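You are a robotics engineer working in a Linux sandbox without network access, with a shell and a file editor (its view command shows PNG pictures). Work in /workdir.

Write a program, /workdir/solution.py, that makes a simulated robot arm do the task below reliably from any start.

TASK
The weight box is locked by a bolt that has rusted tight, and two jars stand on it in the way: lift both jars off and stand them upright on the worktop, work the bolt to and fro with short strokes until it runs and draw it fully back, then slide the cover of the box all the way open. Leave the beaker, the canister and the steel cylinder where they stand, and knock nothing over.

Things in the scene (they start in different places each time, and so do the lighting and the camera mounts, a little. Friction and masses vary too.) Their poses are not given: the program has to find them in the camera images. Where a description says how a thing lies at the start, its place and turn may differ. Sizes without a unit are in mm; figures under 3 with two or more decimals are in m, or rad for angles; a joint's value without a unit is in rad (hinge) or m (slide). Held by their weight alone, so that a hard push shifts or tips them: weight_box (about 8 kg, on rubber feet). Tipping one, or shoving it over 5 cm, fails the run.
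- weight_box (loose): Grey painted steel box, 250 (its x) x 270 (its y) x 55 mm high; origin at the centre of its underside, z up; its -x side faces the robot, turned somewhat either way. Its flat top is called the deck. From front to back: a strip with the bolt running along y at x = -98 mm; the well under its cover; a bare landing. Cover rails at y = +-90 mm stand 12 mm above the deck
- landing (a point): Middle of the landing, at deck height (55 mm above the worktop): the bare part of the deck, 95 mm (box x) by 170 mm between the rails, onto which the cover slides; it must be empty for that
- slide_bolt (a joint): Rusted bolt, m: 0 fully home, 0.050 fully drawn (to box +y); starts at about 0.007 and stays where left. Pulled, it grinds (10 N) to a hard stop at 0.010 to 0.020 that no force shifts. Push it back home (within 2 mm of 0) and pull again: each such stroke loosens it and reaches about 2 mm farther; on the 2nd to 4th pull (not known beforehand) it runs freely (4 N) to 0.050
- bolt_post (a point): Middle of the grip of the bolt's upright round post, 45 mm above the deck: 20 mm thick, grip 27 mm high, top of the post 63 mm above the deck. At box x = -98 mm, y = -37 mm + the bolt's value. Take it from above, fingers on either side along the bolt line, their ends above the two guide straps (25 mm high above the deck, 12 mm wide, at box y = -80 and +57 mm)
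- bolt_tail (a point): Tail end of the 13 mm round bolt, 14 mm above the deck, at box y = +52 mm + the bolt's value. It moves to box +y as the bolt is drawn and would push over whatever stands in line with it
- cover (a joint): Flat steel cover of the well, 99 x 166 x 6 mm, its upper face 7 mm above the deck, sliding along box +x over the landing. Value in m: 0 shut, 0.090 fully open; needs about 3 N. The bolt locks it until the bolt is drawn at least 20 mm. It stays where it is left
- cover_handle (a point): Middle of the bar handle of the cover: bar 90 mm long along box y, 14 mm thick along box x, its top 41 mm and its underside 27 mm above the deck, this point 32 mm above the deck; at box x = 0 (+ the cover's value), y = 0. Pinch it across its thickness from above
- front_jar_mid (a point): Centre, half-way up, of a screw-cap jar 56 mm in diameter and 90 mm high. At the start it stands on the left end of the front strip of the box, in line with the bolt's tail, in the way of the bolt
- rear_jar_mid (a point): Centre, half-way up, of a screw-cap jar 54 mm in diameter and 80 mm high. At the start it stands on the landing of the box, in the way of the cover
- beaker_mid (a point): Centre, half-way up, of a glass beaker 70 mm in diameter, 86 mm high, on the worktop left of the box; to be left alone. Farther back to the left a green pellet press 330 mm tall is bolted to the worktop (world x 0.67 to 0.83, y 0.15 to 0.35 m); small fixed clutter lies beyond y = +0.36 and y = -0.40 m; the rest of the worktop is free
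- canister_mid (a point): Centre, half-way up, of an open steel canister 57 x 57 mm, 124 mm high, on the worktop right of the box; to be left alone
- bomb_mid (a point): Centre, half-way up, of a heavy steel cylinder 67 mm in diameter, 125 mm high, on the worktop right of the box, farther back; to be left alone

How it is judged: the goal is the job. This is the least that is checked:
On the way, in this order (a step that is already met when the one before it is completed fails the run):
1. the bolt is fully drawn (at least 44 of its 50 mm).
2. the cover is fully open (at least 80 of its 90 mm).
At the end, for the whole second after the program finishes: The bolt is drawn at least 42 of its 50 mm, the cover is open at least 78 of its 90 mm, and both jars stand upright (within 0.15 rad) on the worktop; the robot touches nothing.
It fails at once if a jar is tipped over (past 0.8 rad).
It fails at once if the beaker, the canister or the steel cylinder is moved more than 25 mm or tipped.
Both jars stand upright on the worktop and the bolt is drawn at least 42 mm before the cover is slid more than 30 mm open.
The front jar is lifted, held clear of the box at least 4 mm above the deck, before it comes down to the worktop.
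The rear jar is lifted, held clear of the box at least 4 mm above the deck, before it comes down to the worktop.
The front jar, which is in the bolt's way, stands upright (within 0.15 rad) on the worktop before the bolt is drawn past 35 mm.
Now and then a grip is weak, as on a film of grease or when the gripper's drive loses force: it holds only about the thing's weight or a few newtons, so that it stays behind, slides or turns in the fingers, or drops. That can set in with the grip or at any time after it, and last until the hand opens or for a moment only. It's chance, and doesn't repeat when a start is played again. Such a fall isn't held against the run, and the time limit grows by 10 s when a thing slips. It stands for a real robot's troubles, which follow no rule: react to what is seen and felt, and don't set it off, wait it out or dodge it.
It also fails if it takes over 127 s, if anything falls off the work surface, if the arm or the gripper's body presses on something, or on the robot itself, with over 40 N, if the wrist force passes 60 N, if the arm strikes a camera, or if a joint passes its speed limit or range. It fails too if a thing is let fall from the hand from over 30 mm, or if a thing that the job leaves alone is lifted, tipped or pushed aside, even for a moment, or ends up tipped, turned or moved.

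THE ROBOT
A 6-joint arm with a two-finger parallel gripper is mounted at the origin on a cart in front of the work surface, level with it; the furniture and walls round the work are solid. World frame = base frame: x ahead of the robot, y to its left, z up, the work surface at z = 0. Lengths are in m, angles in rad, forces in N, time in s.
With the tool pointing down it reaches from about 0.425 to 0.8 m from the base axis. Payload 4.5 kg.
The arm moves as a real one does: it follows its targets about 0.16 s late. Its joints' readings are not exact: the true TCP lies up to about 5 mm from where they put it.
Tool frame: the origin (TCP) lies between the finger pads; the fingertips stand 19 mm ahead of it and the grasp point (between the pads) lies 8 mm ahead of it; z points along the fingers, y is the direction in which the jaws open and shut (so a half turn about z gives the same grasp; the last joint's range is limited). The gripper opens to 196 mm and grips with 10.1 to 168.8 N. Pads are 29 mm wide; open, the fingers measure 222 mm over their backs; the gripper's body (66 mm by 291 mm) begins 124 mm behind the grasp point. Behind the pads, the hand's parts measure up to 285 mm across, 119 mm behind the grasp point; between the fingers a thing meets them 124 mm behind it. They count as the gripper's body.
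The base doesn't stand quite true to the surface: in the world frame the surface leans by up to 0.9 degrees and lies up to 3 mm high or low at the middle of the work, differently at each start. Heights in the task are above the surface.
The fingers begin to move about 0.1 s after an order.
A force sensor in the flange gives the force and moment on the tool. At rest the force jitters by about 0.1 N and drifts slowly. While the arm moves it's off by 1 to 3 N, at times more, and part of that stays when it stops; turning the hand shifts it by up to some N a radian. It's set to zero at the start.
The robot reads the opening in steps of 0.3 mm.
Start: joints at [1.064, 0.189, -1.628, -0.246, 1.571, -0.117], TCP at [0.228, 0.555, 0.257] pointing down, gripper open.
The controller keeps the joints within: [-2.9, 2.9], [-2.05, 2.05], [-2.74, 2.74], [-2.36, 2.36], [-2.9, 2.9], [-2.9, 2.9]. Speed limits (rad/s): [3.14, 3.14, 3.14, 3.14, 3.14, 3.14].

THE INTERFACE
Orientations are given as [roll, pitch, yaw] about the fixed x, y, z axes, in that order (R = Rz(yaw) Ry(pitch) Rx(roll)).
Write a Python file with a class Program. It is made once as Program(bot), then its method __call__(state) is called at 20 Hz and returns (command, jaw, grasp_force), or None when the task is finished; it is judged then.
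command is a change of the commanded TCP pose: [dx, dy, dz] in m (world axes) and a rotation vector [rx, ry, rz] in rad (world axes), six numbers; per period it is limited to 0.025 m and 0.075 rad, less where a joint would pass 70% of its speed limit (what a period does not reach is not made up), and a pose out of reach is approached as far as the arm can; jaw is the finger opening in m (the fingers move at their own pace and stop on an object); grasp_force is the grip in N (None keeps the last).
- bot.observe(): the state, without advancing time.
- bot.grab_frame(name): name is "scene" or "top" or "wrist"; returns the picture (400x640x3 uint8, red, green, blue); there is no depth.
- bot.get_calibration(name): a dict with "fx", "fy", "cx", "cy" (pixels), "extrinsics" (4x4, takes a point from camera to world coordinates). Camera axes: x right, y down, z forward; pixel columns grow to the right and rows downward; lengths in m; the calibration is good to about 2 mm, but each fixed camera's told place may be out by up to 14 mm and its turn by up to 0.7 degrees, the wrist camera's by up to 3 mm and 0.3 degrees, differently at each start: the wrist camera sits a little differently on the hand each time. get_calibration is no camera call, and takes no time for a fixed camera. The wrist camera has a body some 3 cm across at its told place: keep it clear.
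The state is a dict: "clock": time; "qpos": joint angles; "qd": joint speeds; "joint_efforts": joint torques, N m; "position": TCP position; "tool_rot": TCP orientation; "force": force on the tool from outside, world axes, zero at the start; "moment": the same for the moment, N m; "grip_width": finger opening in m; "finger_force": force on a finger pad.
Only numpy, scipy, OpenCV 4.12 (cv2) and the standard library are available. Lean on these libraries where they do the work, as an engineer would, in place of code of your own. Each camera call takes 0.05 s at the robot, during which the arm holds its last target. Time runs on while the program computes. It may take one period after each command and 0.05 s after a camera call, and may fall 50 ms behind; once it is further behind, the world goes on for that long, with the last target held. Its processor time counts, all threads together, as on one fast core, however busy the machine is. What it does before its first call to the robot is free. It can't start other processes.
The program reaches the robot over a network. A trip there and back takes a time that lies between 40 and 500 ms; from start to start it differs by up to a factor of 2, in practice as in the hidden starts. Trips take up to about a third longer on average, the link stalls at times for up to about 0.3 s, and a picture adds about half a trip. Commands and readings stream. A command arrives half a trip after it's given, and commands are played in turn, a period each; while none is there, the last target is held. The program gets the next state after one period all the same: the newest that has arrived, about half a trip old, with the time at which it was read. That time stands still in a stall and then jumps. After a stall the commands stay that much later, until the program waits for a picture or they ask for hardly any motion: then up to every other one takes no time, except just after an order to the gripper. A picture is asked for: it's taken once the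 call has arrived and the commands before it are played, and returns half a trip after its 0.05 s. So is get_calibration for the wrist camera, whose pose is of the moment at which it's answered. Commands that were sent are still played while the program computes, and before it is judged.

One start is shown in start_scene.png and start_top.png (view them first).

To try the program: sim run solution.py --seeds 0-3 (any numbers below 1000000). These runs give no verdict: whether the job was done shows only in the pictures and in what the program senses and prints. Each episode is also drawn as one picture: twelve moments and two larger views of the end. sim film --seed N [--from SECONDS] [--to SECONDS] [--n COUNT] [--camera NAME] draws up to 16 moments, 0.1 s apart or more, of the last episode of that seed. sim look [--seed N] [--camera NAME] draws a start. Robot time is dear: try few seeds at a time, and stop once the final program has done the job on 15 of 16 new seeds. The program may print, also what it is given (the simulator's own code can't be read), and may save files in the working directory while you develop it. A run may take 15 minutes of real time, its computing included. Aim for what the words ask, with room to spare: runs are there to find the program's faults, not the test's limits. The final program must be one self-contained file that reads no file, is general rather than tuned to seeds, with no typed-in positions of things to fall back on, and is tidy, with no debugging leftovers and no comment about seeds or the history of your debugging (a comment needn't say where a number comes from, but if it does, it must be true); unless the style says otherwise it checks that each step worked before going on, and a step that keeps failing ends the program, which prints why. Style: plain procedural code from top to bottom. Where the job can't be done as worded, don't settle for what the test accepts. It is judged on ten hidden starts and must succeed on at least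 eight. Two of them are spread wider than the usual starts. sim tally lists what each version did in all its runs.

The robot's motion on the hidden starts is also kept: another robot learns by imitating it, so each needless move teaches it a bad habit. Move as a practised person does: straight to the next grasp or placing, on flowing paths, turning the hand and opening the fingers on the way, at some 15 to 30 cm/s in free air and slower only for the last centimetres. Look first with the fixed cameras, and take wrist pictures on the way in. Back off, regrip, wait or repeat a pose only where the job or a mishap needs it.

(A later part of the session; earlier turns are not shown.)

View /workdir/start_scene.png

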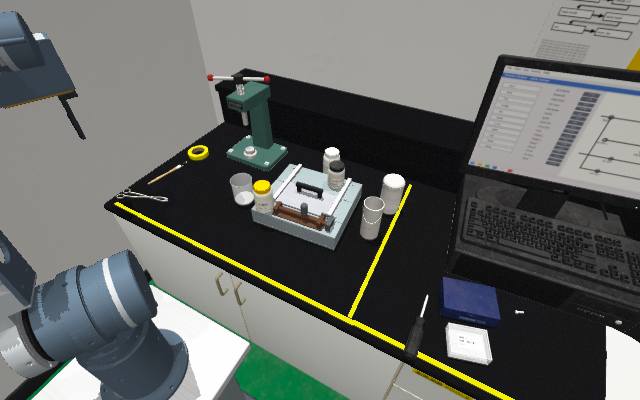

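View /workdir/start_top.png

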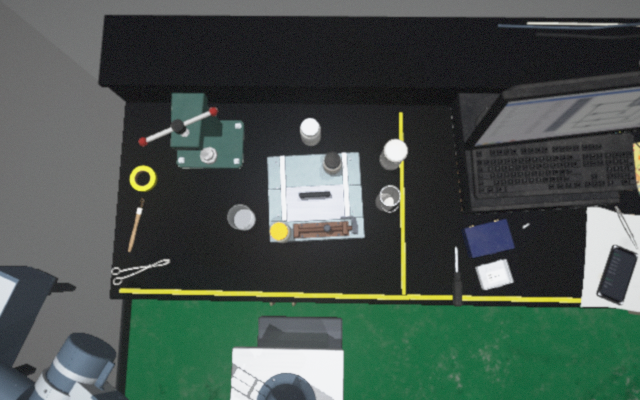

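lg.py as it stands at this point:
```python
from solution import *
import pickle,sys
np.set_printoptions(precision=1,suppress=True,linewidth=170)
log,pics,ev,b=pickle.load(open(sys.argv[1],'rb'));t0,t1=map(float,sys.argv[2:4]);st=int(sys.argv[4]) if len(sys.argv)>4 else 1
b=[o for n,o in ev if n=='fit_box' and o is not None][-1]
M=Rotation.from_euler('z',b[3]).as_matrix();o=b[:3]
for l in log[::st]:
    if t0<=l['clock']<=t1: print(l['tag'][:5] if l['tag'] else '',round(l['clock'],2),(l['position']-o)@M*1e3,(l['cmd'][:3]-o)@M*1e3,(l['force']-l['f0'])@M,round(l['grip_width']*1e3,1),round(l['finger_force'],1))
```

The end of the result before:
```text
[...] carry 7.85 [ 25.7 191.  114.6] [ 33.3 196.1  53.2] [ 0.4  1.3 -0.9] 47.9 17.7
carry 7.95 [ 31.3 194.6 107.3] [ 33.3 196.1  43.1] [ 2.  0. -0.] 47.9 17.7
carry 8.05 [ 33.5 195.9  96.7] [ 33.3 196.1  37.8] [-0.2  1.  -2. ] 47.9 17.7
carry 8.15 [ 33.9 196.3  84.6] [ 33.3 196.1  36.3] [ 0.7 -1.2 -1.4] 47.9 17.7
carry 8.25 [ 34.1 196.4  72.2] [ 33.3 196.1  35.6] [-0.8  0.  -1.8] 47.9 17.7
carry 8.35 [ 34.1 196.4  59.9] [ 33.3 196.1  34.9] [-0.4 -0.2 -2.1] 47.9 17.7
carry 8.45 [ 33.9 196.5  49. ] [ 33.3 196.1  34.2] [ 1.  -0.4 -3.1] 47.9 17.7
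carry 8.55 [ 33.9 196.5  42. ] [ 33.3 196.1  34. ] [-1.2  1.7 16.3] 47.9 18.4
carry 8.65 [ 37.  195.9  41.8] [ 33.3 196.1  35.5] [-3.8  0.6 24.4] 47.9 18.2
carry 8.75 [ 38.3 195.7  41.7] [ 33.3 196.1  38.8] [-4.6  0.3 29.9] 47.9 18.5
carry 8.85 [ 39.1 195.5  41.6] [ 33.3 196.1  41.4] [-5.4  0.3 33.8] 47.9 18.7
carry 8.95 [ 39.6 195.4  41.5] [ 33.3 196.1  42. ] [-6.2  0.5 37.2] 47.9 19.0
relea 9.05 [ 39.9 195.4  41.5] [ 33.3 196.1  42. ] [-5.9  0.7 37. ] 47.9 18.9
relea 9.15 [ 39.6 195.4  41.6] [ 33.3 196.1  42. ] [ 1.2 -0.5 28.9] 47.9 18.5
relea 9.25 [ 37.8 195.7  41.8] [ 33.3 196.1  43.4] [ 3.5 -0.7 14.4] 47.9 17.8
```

```bash
cd /workdir; sim film --seed 0 --from 20.2 --to 23.4 --n 4 --camera wrist; python3 -c "
import cv2,glob,os
f=max(glob.glob('pics/part*'),key=os.path.getmtime);print(f,cv2.imread(f).shape)"
```

```text
picture: /workdir/pics/part_1_0.png
pics/part_1_0.png (900, 1200, 3)
```

View /workdir/pics/part_1_0.png

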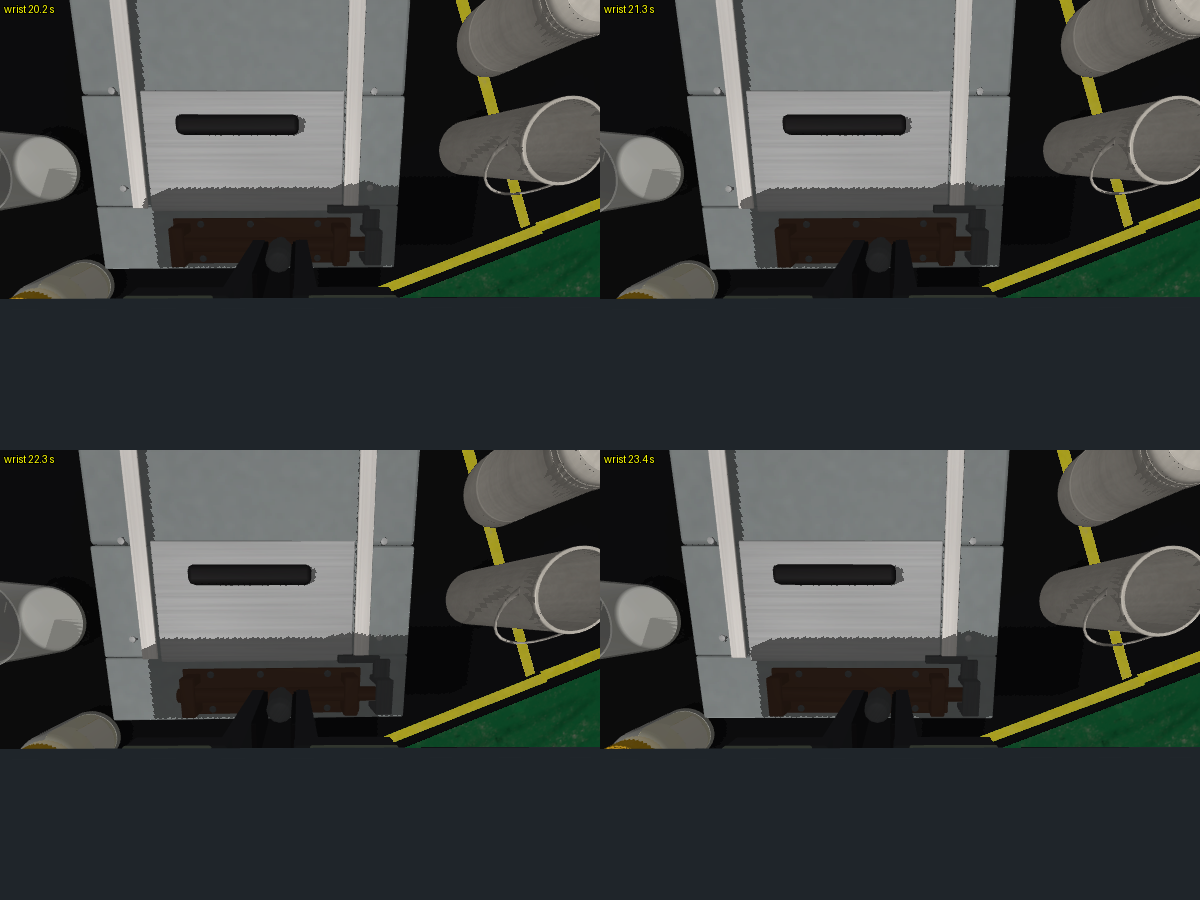

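```bash
cd /workdir; cat > fm.py <<'E'
import subprocess,cv2,numpy as np,sys
def frames(seed,a,b):
    o=subprocess.run(f'sim film --seed {seed} --from {a} --to {b} --n 4 --camera wrist',shell=True,capture_output=True,text=True).stdout
    im=cv2.imread(o.split()[-1]);return [im[y:y+300,x:x+600] for y in (0,450) for x in (0,600)]
F=frames(0,20.2,21.4)+frames(0,21.7,22.6)+frames(0,22.9,24.4)
g=[cv2.resize(f.mean(-1).astype('f'),None,fx=4,fy=4,interpolation=cv2.INTER_CUBIC) for f in F]
P=dict(cornerL=(106,262),cornerR=(392,260),seamL=(88,96),seamR=(400,96),beaker=(68,172),can=(452,150),tape=(390,283),post=(278,255),tail=(172,245))
print(list(P))
for im in g:
    o=[]
    for n,(x,y) in P.items():
        t=g[0][4*(y-12):4*(y+12),4*(x-14):4*(x+14)];s=im[4*(y-16):4*(y+16),4*(x-30):4*(x+30)]
        l=cv2.minMaxLoc(cv2.matchTemplate(s,t,cv2.TM_CCOEFF_NORMED))[3];o.append('%5.1f,%4.1f'%(l[0]/4-16,l[1]/4-4))
    print(' | '.join(o))
cv2.imwrite('a.png',np.vstack([cv2.resize((255*(f[195:280,90:420]/255)**.55).astype('u1'),None,fx=3,fy=2) for f in F[::1]][:10]))
E
python3 fm.py
```

View /workdir/a.png

```text
['cornerL', 'cornerR', 'seamL', 'seamR', 'beaker', 'can', 'tape', 'post', 'tail']
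  0.0, 0.0 |   0.0, 0.0 |   0.0, 0.0 |   0.0, 0.0 |   0.0, 0.0 |   0.0, 0.0 |   0.0, 0.0 |   0.0, 0.0 |   0.0, 0.0
  2.0, 0.0 |   2.0, 0.0 |   2.2, 0.0 |   2.2, 0.0 |   1.8, 0.2 |   1.8, 0.0 |   0.8, 0.2 |   0.0, 0.0 |   2.2,-2.8
  5.0, 0.2 |   5.2, 0.0 |   5.8, 0.0 |   5.8, 0.0 |   4.2, 0.0 |   4.5, 0.0 |   1.2, 1.0 |   0.0, 0.0 |   6.0, 0.8
  4.8, 1.0 |   5.2,-0.2 |   5.0, 0.0 |   5.5, 0.0 |   3.5, 0.5 |   4.0,-0.2 |   0.8, 0.8 |   0.2, 0.5 |   6.0,-2.0
  6.8, 1.0 |   7.5,-0.2 |   7.5, 0.0 |   7.8, 0.0 |   5.5, 0.5 |   5.8, 0.0 |   1.8, 1.0 |   0.2, 0.5 | -16.0, 2.0
  8.2, 1.2 |   8.8,-0.2 |   8.8, 0.0 |   9.2, 0.0 |   6.5, 0.8 |   6.8,-0.2 |   2.5, 1.0 |   0.2, 0.5 | -16.0, 4.0
  8.2, 1.2 |   9.2,-0.5 |   8.8, 0.0 |   9.5, 0.0 |   6.0, 1.0 |   6.8,-0.2 |   2.2, 1.0 |   0.8, 0.2 | -16.0, 4.0
  8.8, 0.2 |   9.2, 0.2 |   9.8, 0.0 |  10.0, 0.0 |   8.0, 0.0 |   8.2, 0.2 |   2.8, 2.0 |   0.0, 0.2 | -13.2, 3.8
 -1.0,-0.2 |  -1.0, 0.5 |  -1.2, 0.0 |  -1.0, 0.0 |  -0.8,-0.2 |  -0.5, 0.2 |   0.5, 0.0 |  -0.2, 0.5 | -12.5,-2.8
 -0.8,-1.2 |  -1.5, 1.0 |  -0.5, 0.0 |  -1.0, 0.0 |   0.5,-0.8 |   0.2, 0.5 |   1.8, 0.0 |   0.0,-2.0 |  -9.5,-1.2
  7.2, 0.2 |   7.8, 0.0 |   8.0, 0.0 |   8.5, 0.0 |   6.2, 0.0 |   6.8, 0.0 |   3.0, 1.0 |   0.0, 0.2 | -14.2, 4.0
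  7.8, 1.5 |   9.0,-0.5 |   8.0, 0.0 |   9.5, 0.0 |   5.8, 1.0 |   6.5,-0.5 |   2.0, 1.0 |   0.5, 0.5 |   7.5, 3.2
```

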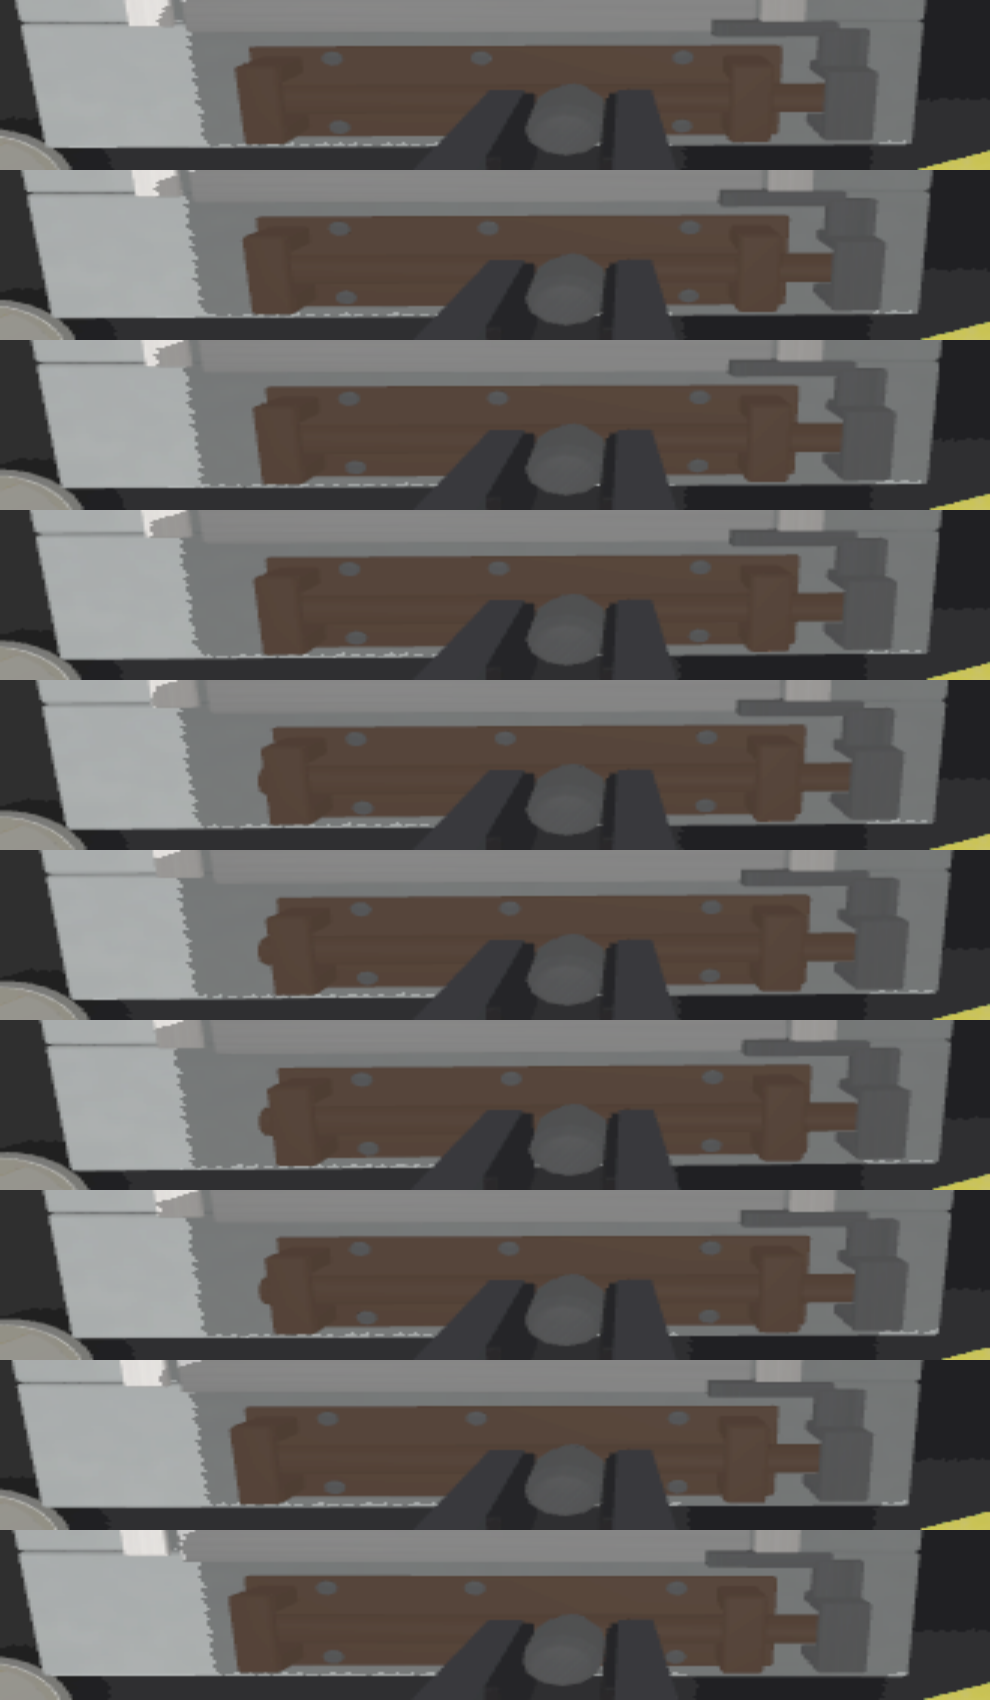

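```bash
cd /workdir; cat > p_bolt.py <<'E'

def do_job(r):
    r.wrist_lens = r.bot.get_calibration("wrist")
    r.wrist_mount = np.linalg.inv(tool_matrix(r.state)) @ r.wrist_lens["extrinsics"]
    box, (front, rear), bystanders = survey(r)
    r.jaw=0.044
    above = np.r_[from_box(box, (BOLT_X,-.03)), DECK + 0.145, box[3]]
    yield from move(r, ([.42,.25,.24,.5], .35), (above, .35))
    view = yield from wrist_view(r)
    box=fit_box(view,box,True);v=find_bolt(view,box)
    P=lambda v:np.r_[from_box(box,(BOLT_X,POST_HOME_Y+v)),box[2]+.057,box[3]]
    yield from move(r,(P(v),.13))
    yield from grip(r,.02,18)
    for t,sp in SEQ:
        yield from move(r,(P(t),sp));yield from hold(r,.5)
        im=r.bot.grab_frame('wrist');st=r.bot.observe()
        w=dict(r.wrist_lens, extrinsics=tool_matrix(st) @ r.wrist_mount, image=im[:WRIST_ROWS])
        b=fit_box(w,box,False)
        print('cmd',t,'reading',round(to_box(box,st['position'][:2])[1]-POST_HOME_Y,4),'box shift',None if b is None else (to_box(box,from_box(b,(BOLT_X,0)))[1].round(4),round(b[3]-box[3],3)),'F',((st['force']-r.force_zero)[:2]@axes(box[3])[1]).round(1))
SEQ=[(.019,.015),(.002,.015),(-.005,.005),(.022,.02),(-.005,.02),(.024,.02)]
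E
(cat solution.py p_bolt.py; echo TOUCH=0; cat dbg_tail.py) > dbg.py; sim run dbg.py --seeds 0 | grep -v fit_box | tee o.txt; python3 lg.py $(grep -o 'data/r.*pkl' o.txt) 5.5 40 2
```

```text
seed 0: ran (22.97 s, 0.1 s of it while the program computed)
  peaks (forces smoothed over 0.04 s; joint_speed as a share of its limit): {'wrist_N': 32.0, 'joint_speed': 0.26}
  printed:
    0.0 find_cap (array([0.4761, 0.0352]), 0.95)
    0.0 find_cap (array([ 0.6144, -0.0861]), 0.83)
    3.8 find_band [-0.0305  0.3533]
    5.4 grip (True, 0.0193)
    cmd 0.019 reading 0.0159 box shift (-0.0005, 0.008) F -10.6
    cmd 0.002 reading 0.0054 box shift (-0.0005, 0.009) F 11.1
    cmd -0.005 reading 0.0042 box shift (0.0001, 0.007) F 31.8
    cmd 0.022 reading 0.0167 box shift (-0.0003, 0.007) F -25.5
    cmd -0.005 reading 0.0046 box shift (0.0001, 0.006) F 28.3
    cmd 0.024 reading 0.017 box shift (-0.0004, 0.007) F -30.9
    data/r20260268.pkl
seed 0 drawn, picture: /workdir/pics/film_17_0.png
1 run
grip 5.59 [-97.8 -29.5  57.8] [-98.  -29.4  56.9] [-2.7 -0.6  4.2] 19.3 18.0
grip 5.69 [-97.8 -29.5  57.8] [-98.  -28.2  56.9] [-2.8 -0.6  5.3] 19.3 18.0
grip 5.79 [-97.8 -29.5  57.8] [-98.  -26.8  56.9] [-2.9 -0.8  6.3] 19.3 18.0
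grip 5.89 [-97.7 -29.5  57.8] [-98.  -25.3  56.9] [-3.5 -0.8  6.4] 19.3 18.0
grip 5.99 [-97.7 -29.5  57.7] [-98.  -23.8  56.9] [-4.  -1.   7.6] 19.3 18.0
grip 6.09 [-97.8 -29.5  57.7] [-98.  -22.3  56.9] [-3.5 -3.8  9.3] 19.3 18.0
grip 6.19 [-97.8 -28.9  57.7] [-98.  -20.9  56.9] [-3.4 -4.8  9.9] 19.3 18.0
grip 6.29 [-97.7 -27.5  57.7] [-98.  -19.4  56.9] [-3.8 -5.2 10.4] 19.3 18.0
grip 6.39 [-97.7 -26.1  57.7] [-98.  -18.2  56.9] [-3.9 -4.9 10.6] 19.3 18.0
grip 6.49 [-97.7 -24.6  57.7] [-98.  -17.7  56.9] [-4.6 -4.8 10.6] 19.3 18.0
grip 6.59 [-97.7 -23.9  57.7] [-98.  -17.6  56.9] [-5.8 -9.2 12.1] 19.3 18.1
grip 6.69 [-97.7 -23.7  57.7] [-98.  -17.6  56.9] [ -7.  -13.2  14.1] 19.3 18.1
grip 6.79 [-97.7 -22.9  57.7] [-98.  -17.6  56.9] [ -7.8 -12.   14.4] 19.3 18.1
grip 6.89 [-97.7 -21.7  57.7] [-98.  -17.6  56.9] [ -7.6 -11.3  15. ] 19.3 18.1
grip 6.99 [-97.7 -21.1  57.7] [-98.  -17.6  56.9] [ -7.6 -10.6  14.6] 19.3 18.1
grip 7.09 [-97.7 -20.8  57.7] [-98.  -17.6  56.9] [ -8.1 -10.7  14.2] 19.3 18.1
grip 7.67 [-97.7 -20.7  57.7] [-98.  -17.7  56.9] [ -7.8 -10.5  14. ] 19.3 18.1
grip 7.77 [-97.7 -20.7  57.7] [-98.  -18.2  56.9] [ -7.7 -10.6  14.3] 19.3 18.1
grip 7.87 [-97.6 -20.7  57.7] [-98.  -19.4  56.9] [ -7.8 -10.7  14.3] 19.3 18.1
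grip 7.97 [-97.6 -20.7  57.7] [-98.  -20.9  56.9] [ -7.8 -10.7  14.2] 19.3 18.1
grip 8.07 [-97.7 -20.7  57.7] [-98.  -22.4  56.9] [ -7.8 -10.6  14.4] 19.3 18.1
grip 8.17 [-97.7 -20.7  57.7] [-98.  -23.8  56.9] [ -8.  -10.3  14.3] 19.3 18.1
grip 8.27 [-97.6 -20.8  57.7] [-98.  -25.3  56.9] [-11.4  -7.9  16.2] 19.3 18.1
grip 8.37 [-97.5 -20.8  57.6] [-98.  -26.8  56.9] [-15.1  -4.6  21.3] 19.3 18.1
grip 8.47 [-97.5 -21.   57.6] [-98.  -28.3  56.9] [-14.8  -0.1  20.9] 19.3 18.0
grip 8.57 [-97.5 -21.3  57.6] [-98.  -29.8  56.9] [-12.7   3.9  18.9] 19.3 18.0
grip 8.67 [-97.6 -22.6  57.6] [-98.1 -31.2  56.9] [-12.6   3.4  18.4] 19.3 18.0
grip 8.77 [-97.6 -24.   57.6] [-98.1 -32.7  56.9] [-12.2   4.2  18.2] 19.3 18.0
grip 8.87 [-97.6 -25.5  57.6] [-98.1 -33.9  56.9] [-12.9   4.1  17.9] 19.3 18.0
grip 8.97 [-97.6 -27.   57.6] [-98.1 -34.5  56.9] [-12.8   3.5  18.5] 19.3 18.0
grip 9.07 [-97.6 -28.5  57.6] [-98.1 -34.6  56.9] [-12.9   3.6  17.8] 19.3 18.0
grip 9.17 [-97.6 -30.   57.6] [-98.1 -34.6  56.9] [-12.6   4.   17.6] 19.3 18.0
grip 9.27 [-97.6 -30.8  57.6] [-98.1 -34.6  56.9] [-11.4   7.5  16.8] 19.3 18.0
grip 9.37 [-97.6 -31.   57.5] [-98.1 -34.6  56.9] [-10.5   9.8  15.6] 19.3 18.0
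grip 9.47 [-97.6 -31.1  57.5] [-98.1 -34.6  56.9] [-10.2  10.7  15.2] 19.3 18.0
grip 9.57 [-97.6 -31.1  57.6] [-98.1 -34.6  56.9] [-10.1  11.2  15.2] 19.3 18.0
grip 10.14 [-97.6 -31.1  57.6] [-98.1 -34.6  56.9] [-10.3  11.2  15. ] 19.3 18.0
grip 10.24 [-97.6 -31.1  57.5] [-98.1 -34.8  56.9] [-9.9 11.2 15.2] 19.3 18.0
grip 10.34 [-97.6 -31.1  57.5] [-98.1 -35.2  56.9] [-10.   11.2  14.9] 19.3 18.0
grip 10.44 [-97.6 -31.1  57.6] [-98.1 -35.6  56.9] [-10.1  11.3  15.2] 19.3 18.0
grip 10.54 [-97.6 -31.1  57.6] [-98.1 -36.1  56.9] [-9.9 11.3 15. ] 19.3 18.0
grip 10.64 [-97.6 -31.2  57.5] [-98.1 -36.6  56.9] [-10.3  11.4  15.4] 19.3 18.0
grip 10.74 [-97.6 -31.2  57.6] [-98.1 -37.1  56.9] [-9.5 12.4 14.7] 19.3 18.0
grip 10.84 [-97.6 -31.3  57.5] [-98.1 -37.6  56.9] [-8.7 13.8 13.6] 19.3 18.0
grip 10.94 [-97.7 -31.4  57.5] [-98.1 -38.1  56.9] [-8.  15.1 12.9] 19.3 18.0
grip 11.04 [-97.6 -31.5  57.5] [-98.1 -38.5  56.9] [-7.6 16.6 12.3] 19.3 18.0
grip 11.14 [-97.6 -31.5  57.5] [-98.1 -39.   56.9] [-7.1 17.7 11.5] 19.3 18.0
grip 11.24 [-97.7 -31.6  57.5] [-98.1 -39.5  56.9] [-6.1 19.6 10.2] 19.3 18.0
grip 11.34 [-97.7 -31.7  57.5] [-98.1 -40.   56.9] [-5.5 21.   9.4] 19.3 18.0
grip 11.44 [-97.7 -31.8  57.5] [-98.1 -40.5  56.9] [-4.8 22.1  8.6] 19.3 18.0
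grip 11.54 [-97.7 -31.8  57.5] [-98.1 -41.   56.9] [-4.  23.7  7.7] 19.3 18.0
grip 11.64 [-97.7 -31.9  57.5] [-98.1 -41.3  56.9] [-3.5 24.9  7.5] 19.3 18.0
grip 11.74 [-97.7 -32.   57.5] [-98.1 -41.5  56.9] [-2.6 26.5  6.5] 19.3 18.0
grip 11.84 [-97.7 -32.1  57.5] [-98.1 -41.6  56.9] [-2.  27.8  5.6] 19.3 18.0
grip 11.94 [-97.7 -32.2  57.5] [-98.1 -41.6  56.9] [-1.4 29.8  5. ] 19.6 18.0
grip 12.04 [-97.7 -32.2  57.4] [-98.1 -41.6  56.9] [-0.7 30.7  4.3] 19.6 18.0
grip 12.14 [-97.7 -32.3  57.5] [-98.1 -41.6  56.9] [-0.4 31.5  3.8] 19.6 18.0
grip 12.24 [-97.7 -32.3  57.4] [-98.1 -41.6  56.9] [-0.2 31.9  3.5] 19.6 18.0
grip 12.34 [-97.7 -32.3  57.5] [-98.1 -41.6  56.9] [-0.  31.9  3.6] 19.6 18.0
grip 12.92 [-97.7 -32.3  57.4] [-98.1 -41.4  56.9] [-0.2 31.9  3.6] 19.6 18.0
grip 13.02 [-97.7 -32.3  57.4] [-98.1 -40.7  56.9] [-0.  32.1  3.7] 19.6 18.0
grip 13.12 [-97.7 -32.3  57.4] [-98.1 -39.1  56.9] [-0.1 31.9  3.6] 19.6 18.0
grip 13.22 [-97.7 -32.3  57.4] [-98.1 -37.2  56.9] [-0.2 31.9  3.7] 19.6 18.0
grip 13.32 [-97.7 -32.3  57.4] [-98.1 -35.3  56.9] [ 0.1 31.8  3.7] 19.6 18.0
grip 13.42 [-97.7 -32.3  57.4] [-98.1 -33.4  56.9] [-0.  30.8  3.7] 19.6 18.0
grip 13.52 [-97.8 -32.2  57.5] [-98.1 -31.4  56.9] [ 3.4 26.2  3.5] 19.3 18.0
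grip 13.62 [-97.8 -32.   57.6] [-98.  -29.5  56.9] [ 6.7 21.1 -2.5] 19.3 18.0
grip 13.72 [-97.9 -31.8  57.6] [-98.  -27.6  56.9] [ 6.8 15.3 -2.6] 19.3 18.0
grip 13.82 [-97.8 -31.5  57.6] [-98.  -25.6  56.9] [ 5.7  9.3 -0.8] 19.3 18.0
grip 13.92 [-97.8 -31.1  57.6] [-98.  -23.7  56.9] [3.4 3.6 1. ] 19.3 18.0
grip 14.02 [-97.8 -30.7  57.6] [-98.  -21.8  56.9] [ 1.7 -1.2  2.9] 19.3 18.1
grip 14.12 [-97.8 -29.9  57.6] [-98.  -19.9  56.9] [ 0.3 -4.9  4.1] 19.3 18.2
grip 14.22 [-97.7 -27.9  57.6] [-98.  -17.9  56.9] [ 0.2 -4.8  4.2] 19.3 18.2
grip 14.32 [-97.7 -25.8  57.6] [-97.9 -16.1  56.9] [-0.  -4.7  4.7] 19.3 18.2
grip 14.42 [-97.7 -23.6  57.6] [-97.9 -15.   56.9] [ 0.7 -4.7  4.7] 19.3 18.2
grip 14.52 [-97.7 -21.4  57.7] [-97.9 -14.6  56.9] [ 0.5 -4.6  5.3] 19.3 18.1
grip 14.62 [-97.7 -20.6  57.6] [-97.9 -14.6  56.9] [  0.2 -12.2   5.5] 19.3 18.2
grip 14.72 [-97.7 -20.2  57.5] [-97.9 -14.6  56.9] [ -0.5 -18.1   6. ] 19.3 18.1
grip 14.82 [-97.6 -20.   57.5] [-97.9 -14.6  56.9] [ -1.5 -22.1   6.7] 19.6 18.1
grip 14.92 [-97.6 -19.9  57.4] [-97.9 -14.6  56.9] [ -2.  -24.5   7.2] 19.6 18.1
grip 15.02 [-97.6 -19.8  57.4] [-97.9 -14.6  56.9] [ -2.7 -25.3   7.8] 19.6 18.1
grip 15.12 [-97.6 -19.8  57.4] [-97.9 -14.6  56.9] [ -2.6 -25.4   7.8] 19.6 18.1
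grip 15.69 [-97.6 -19.8  57.4] [-97.9 -15.   56.9] [ -2.4 -25.5   7.8] 19.6 18.1
grip 15.79 [-97.6 -19.8  57.4] [-97.9 -16.2  56.9] [ -2.1 -25.2   7.7] 19.6 18.1
grip 15.89 [-97.6 -19.8  57.4] [-98.  -18.1  56.9] [ -2.1 -25.4   7.8] 19.6 18.1
grip 15.99 [-97.6 -19.8  57.4] [-98.  -20.1  56.9] [ -2.4 -25.5   7.9] 19.6 18.1
grip 16.09 [-97.6 -19.8  57.4] [-98.  -22.1  56.9] [ -2.3 -25.5   8. ] 19.6 18.1
grip 16.19 [-97.6 -19.9  57.4] [-98.  -24.1  56.9] [ -3.6 -21.1   9.1] 19.6 18.1
grip 16.29 [-97.5 -20.   57.3] [-98.  -26.1  56.9] [ -8.5 -17.1  14.3] 19.6 18.1
grip 16.39 [-97.5 -20.2  57.3] [-98.  -28.1  56.9] [ -8.  -11.6  13.7] 19.3 18.0
grip 16.49 [-97.6 -20.5  57.4] [-98.1 -30.1  56.9] [-5.1 -4.9 10.8] 19.3 18.0
grip 16.59 [-97.6 -20.7  57.4] [-98.1 -32.1  56.9] [-2.5  1.2  7.6] 19.3 18.0
grip 16.69 [-97.6 -21.6  57.4] [-98.1 -34.1  56.9] [-1.9  4.3  6.2] 19.3 18.0
grip 16.79 [-97.6 -23.5  57.4] [-98.1 -36.1  56.9] [-1.2  4.   5.6] 19.3 18.0
grip 16.89 [-97.6 -25.5  57.4] [-98.1 -38.1  56.9] [-0.3  4.2  6. ] 19.3 18.0
grip 16.99 [-97.6 -27.5  57.4] [-98.1 -39.9  56.9] [-0.6  3.9  5.8] 19.3 18.0
grip 17.09 [-97.7 -29.5  57.3] [-98.1 -41.1  56.9] [-0.4  4.2  6.2] 19.3 18.0
grip 17.19 [-97.7 -30.8  57.3] [-98.1 -41.5  56.9] [0.7 8.7 4.2] 19.3 18.0
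grip 17.29 [-97.7 -31.2  57.3] [-98.1 -41.6  56.9] [ 2.7 14.6  1.8] 19.3 18.0
grip 17.39 [-97.7 -31.5  57.3] [-98.1 -41.6  56.9] [ 5.7 20.4 -1.2] 19.3 18.0
grip 17.49 [-97.8 -31.7  57.3] [-98.1 -41.6  56.9] [ 7.5 24.7 -3.8] 19.3 18.1
grip 17.59 [-97.8 -31.9  57.2] [-98.1 -41.6  56.9] [ 8.7 27.2 -5.4] 19.3 18.1
grip 17.69 [-97.8 -31.9  57.3] [-98.1 -41.6  56.9] [ 9.  27.8 -5.8] 19.6 18.1
grip 17.79 [-97.8 -32.   57.2] [-98.1 -41.5  56.9] [ 9.2 27.9 -6. ] 19.6 18.1
grip 18.37 [-97.8 -32.   57.2] [-98.1 -41.1  56.9] [ 9.1 28.  -5.8] 19.6 18.1
grip 18.47 [-97.8 -32.   57.2] [-98.1 -39.9  56.9] [ 9.3 28.  -6.1] 19.6 18.1
grip 18.57 [-97.8 -32.   57.2] [-98.1 -38.1  56.9] [ 9.1 28.1 -5.8] 19.6 18.1
grip 18.67 [-97.8 -32.   57.2] [-98.1 -36.1  56.9] [ 9.  28.  -5.9] 19.6 18.1
grip 18.77 [-97.8 -32.   57.3] [-98.1 -34.1  56.9] [ 9.1 28.  -5.9] 19.6 18.1
grip 18.87 [-97.8 -31.9  57.3] [-98.1 -32.1  56.9] [10.7 23.9 -5.7] 19.3 18.1
grip 18.97 [-97.9 -31.8  57.3] [-98.1 -30.1  56.9] [14.3 19.4 -8.9] 19.3 18.0
grip 19.07 [-97.9 -31.5  57.4] [-98.  -28.1  56.9] [ 16.7  13.6 -12.4] 19.3 18.0
grip 19.17 [-97.9 -31.2  57.4] [-98.  -26.1  56.9] [ 15.7   8.  -10.8] 19.3 18.0
grip 19.27 [-97.9 -30.9  57.4] [-98.  -24.1  56.9] [13.6  2.  -9.2] 19.3 18.0
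grip 19.37 [-97.9 -30.4  57.4] [-98.  -22.1  56.9] [12.  -3.6 -7.6] 19.3 18.0
grip 19.47 [-97.9 -29.2  57.4] [-98.  -20.1  56.9] [10.9 -5.  -6.3] 19.3 18.0
grip 19.57 [-97.9 -27.2  57.4] [-98.  -18.1  56.9] [11.5 -4.7 -5.5] 19.3 18.0
grip 19.67 [-97.8 -25.3  57.4] [-97.9 -16.1  56.9] [10.6 -4.3 -5.5] 19.3 18.0
grip 19.77 [-97.8 -23.3  57.4] [-97.9 -14.2  56.9] [11.  -4.8 -4.7] 19.3 18.1
grip 19.87 [-97.8 -21.3  57.4] [-97.9 -13.   56.9] [10.3 -5.6 -4.8] 19.3 18.1
grip 19.97 [-97.8 -20.5  57.4] [-97.9 -12.6  56.9] [  8.6 -11.6  -2. ] 19.3 18.1
grip 20.07 [-97.7 -20.2  57.4] [-97.9 -12.6  56.9] [  6.2 -17.5  -0.1] 19.3 18.2
grip 20.17 [-97.7 -19.9  57.3] [-97.9 -12.6  56.9] [  4.5 -23.3   1.4] 19.6 18.2
grip 20.27 [-97.7 -19.7  57.2] [-97.9 -12.6  56.9] [  3.4 -27.5   2.2] 19.6 18.1
grip 20.37 [-97.7 -19.6  57.2] [-97.9 -12.6  56.9] [  2.6 -30.1   3.1] 19.6 18.1
grip 20.47 [-97.7 -19.6  57.2] [-97.9 -12.6  56.9] [  2.3 -30.9   3.2] 19.6 18.1
grip 20.57 [-97.7 -19.6  57.2] [-97.9 -12.6  56.9] [  2.2 -30.9   3.2] 19.6 18.1
```

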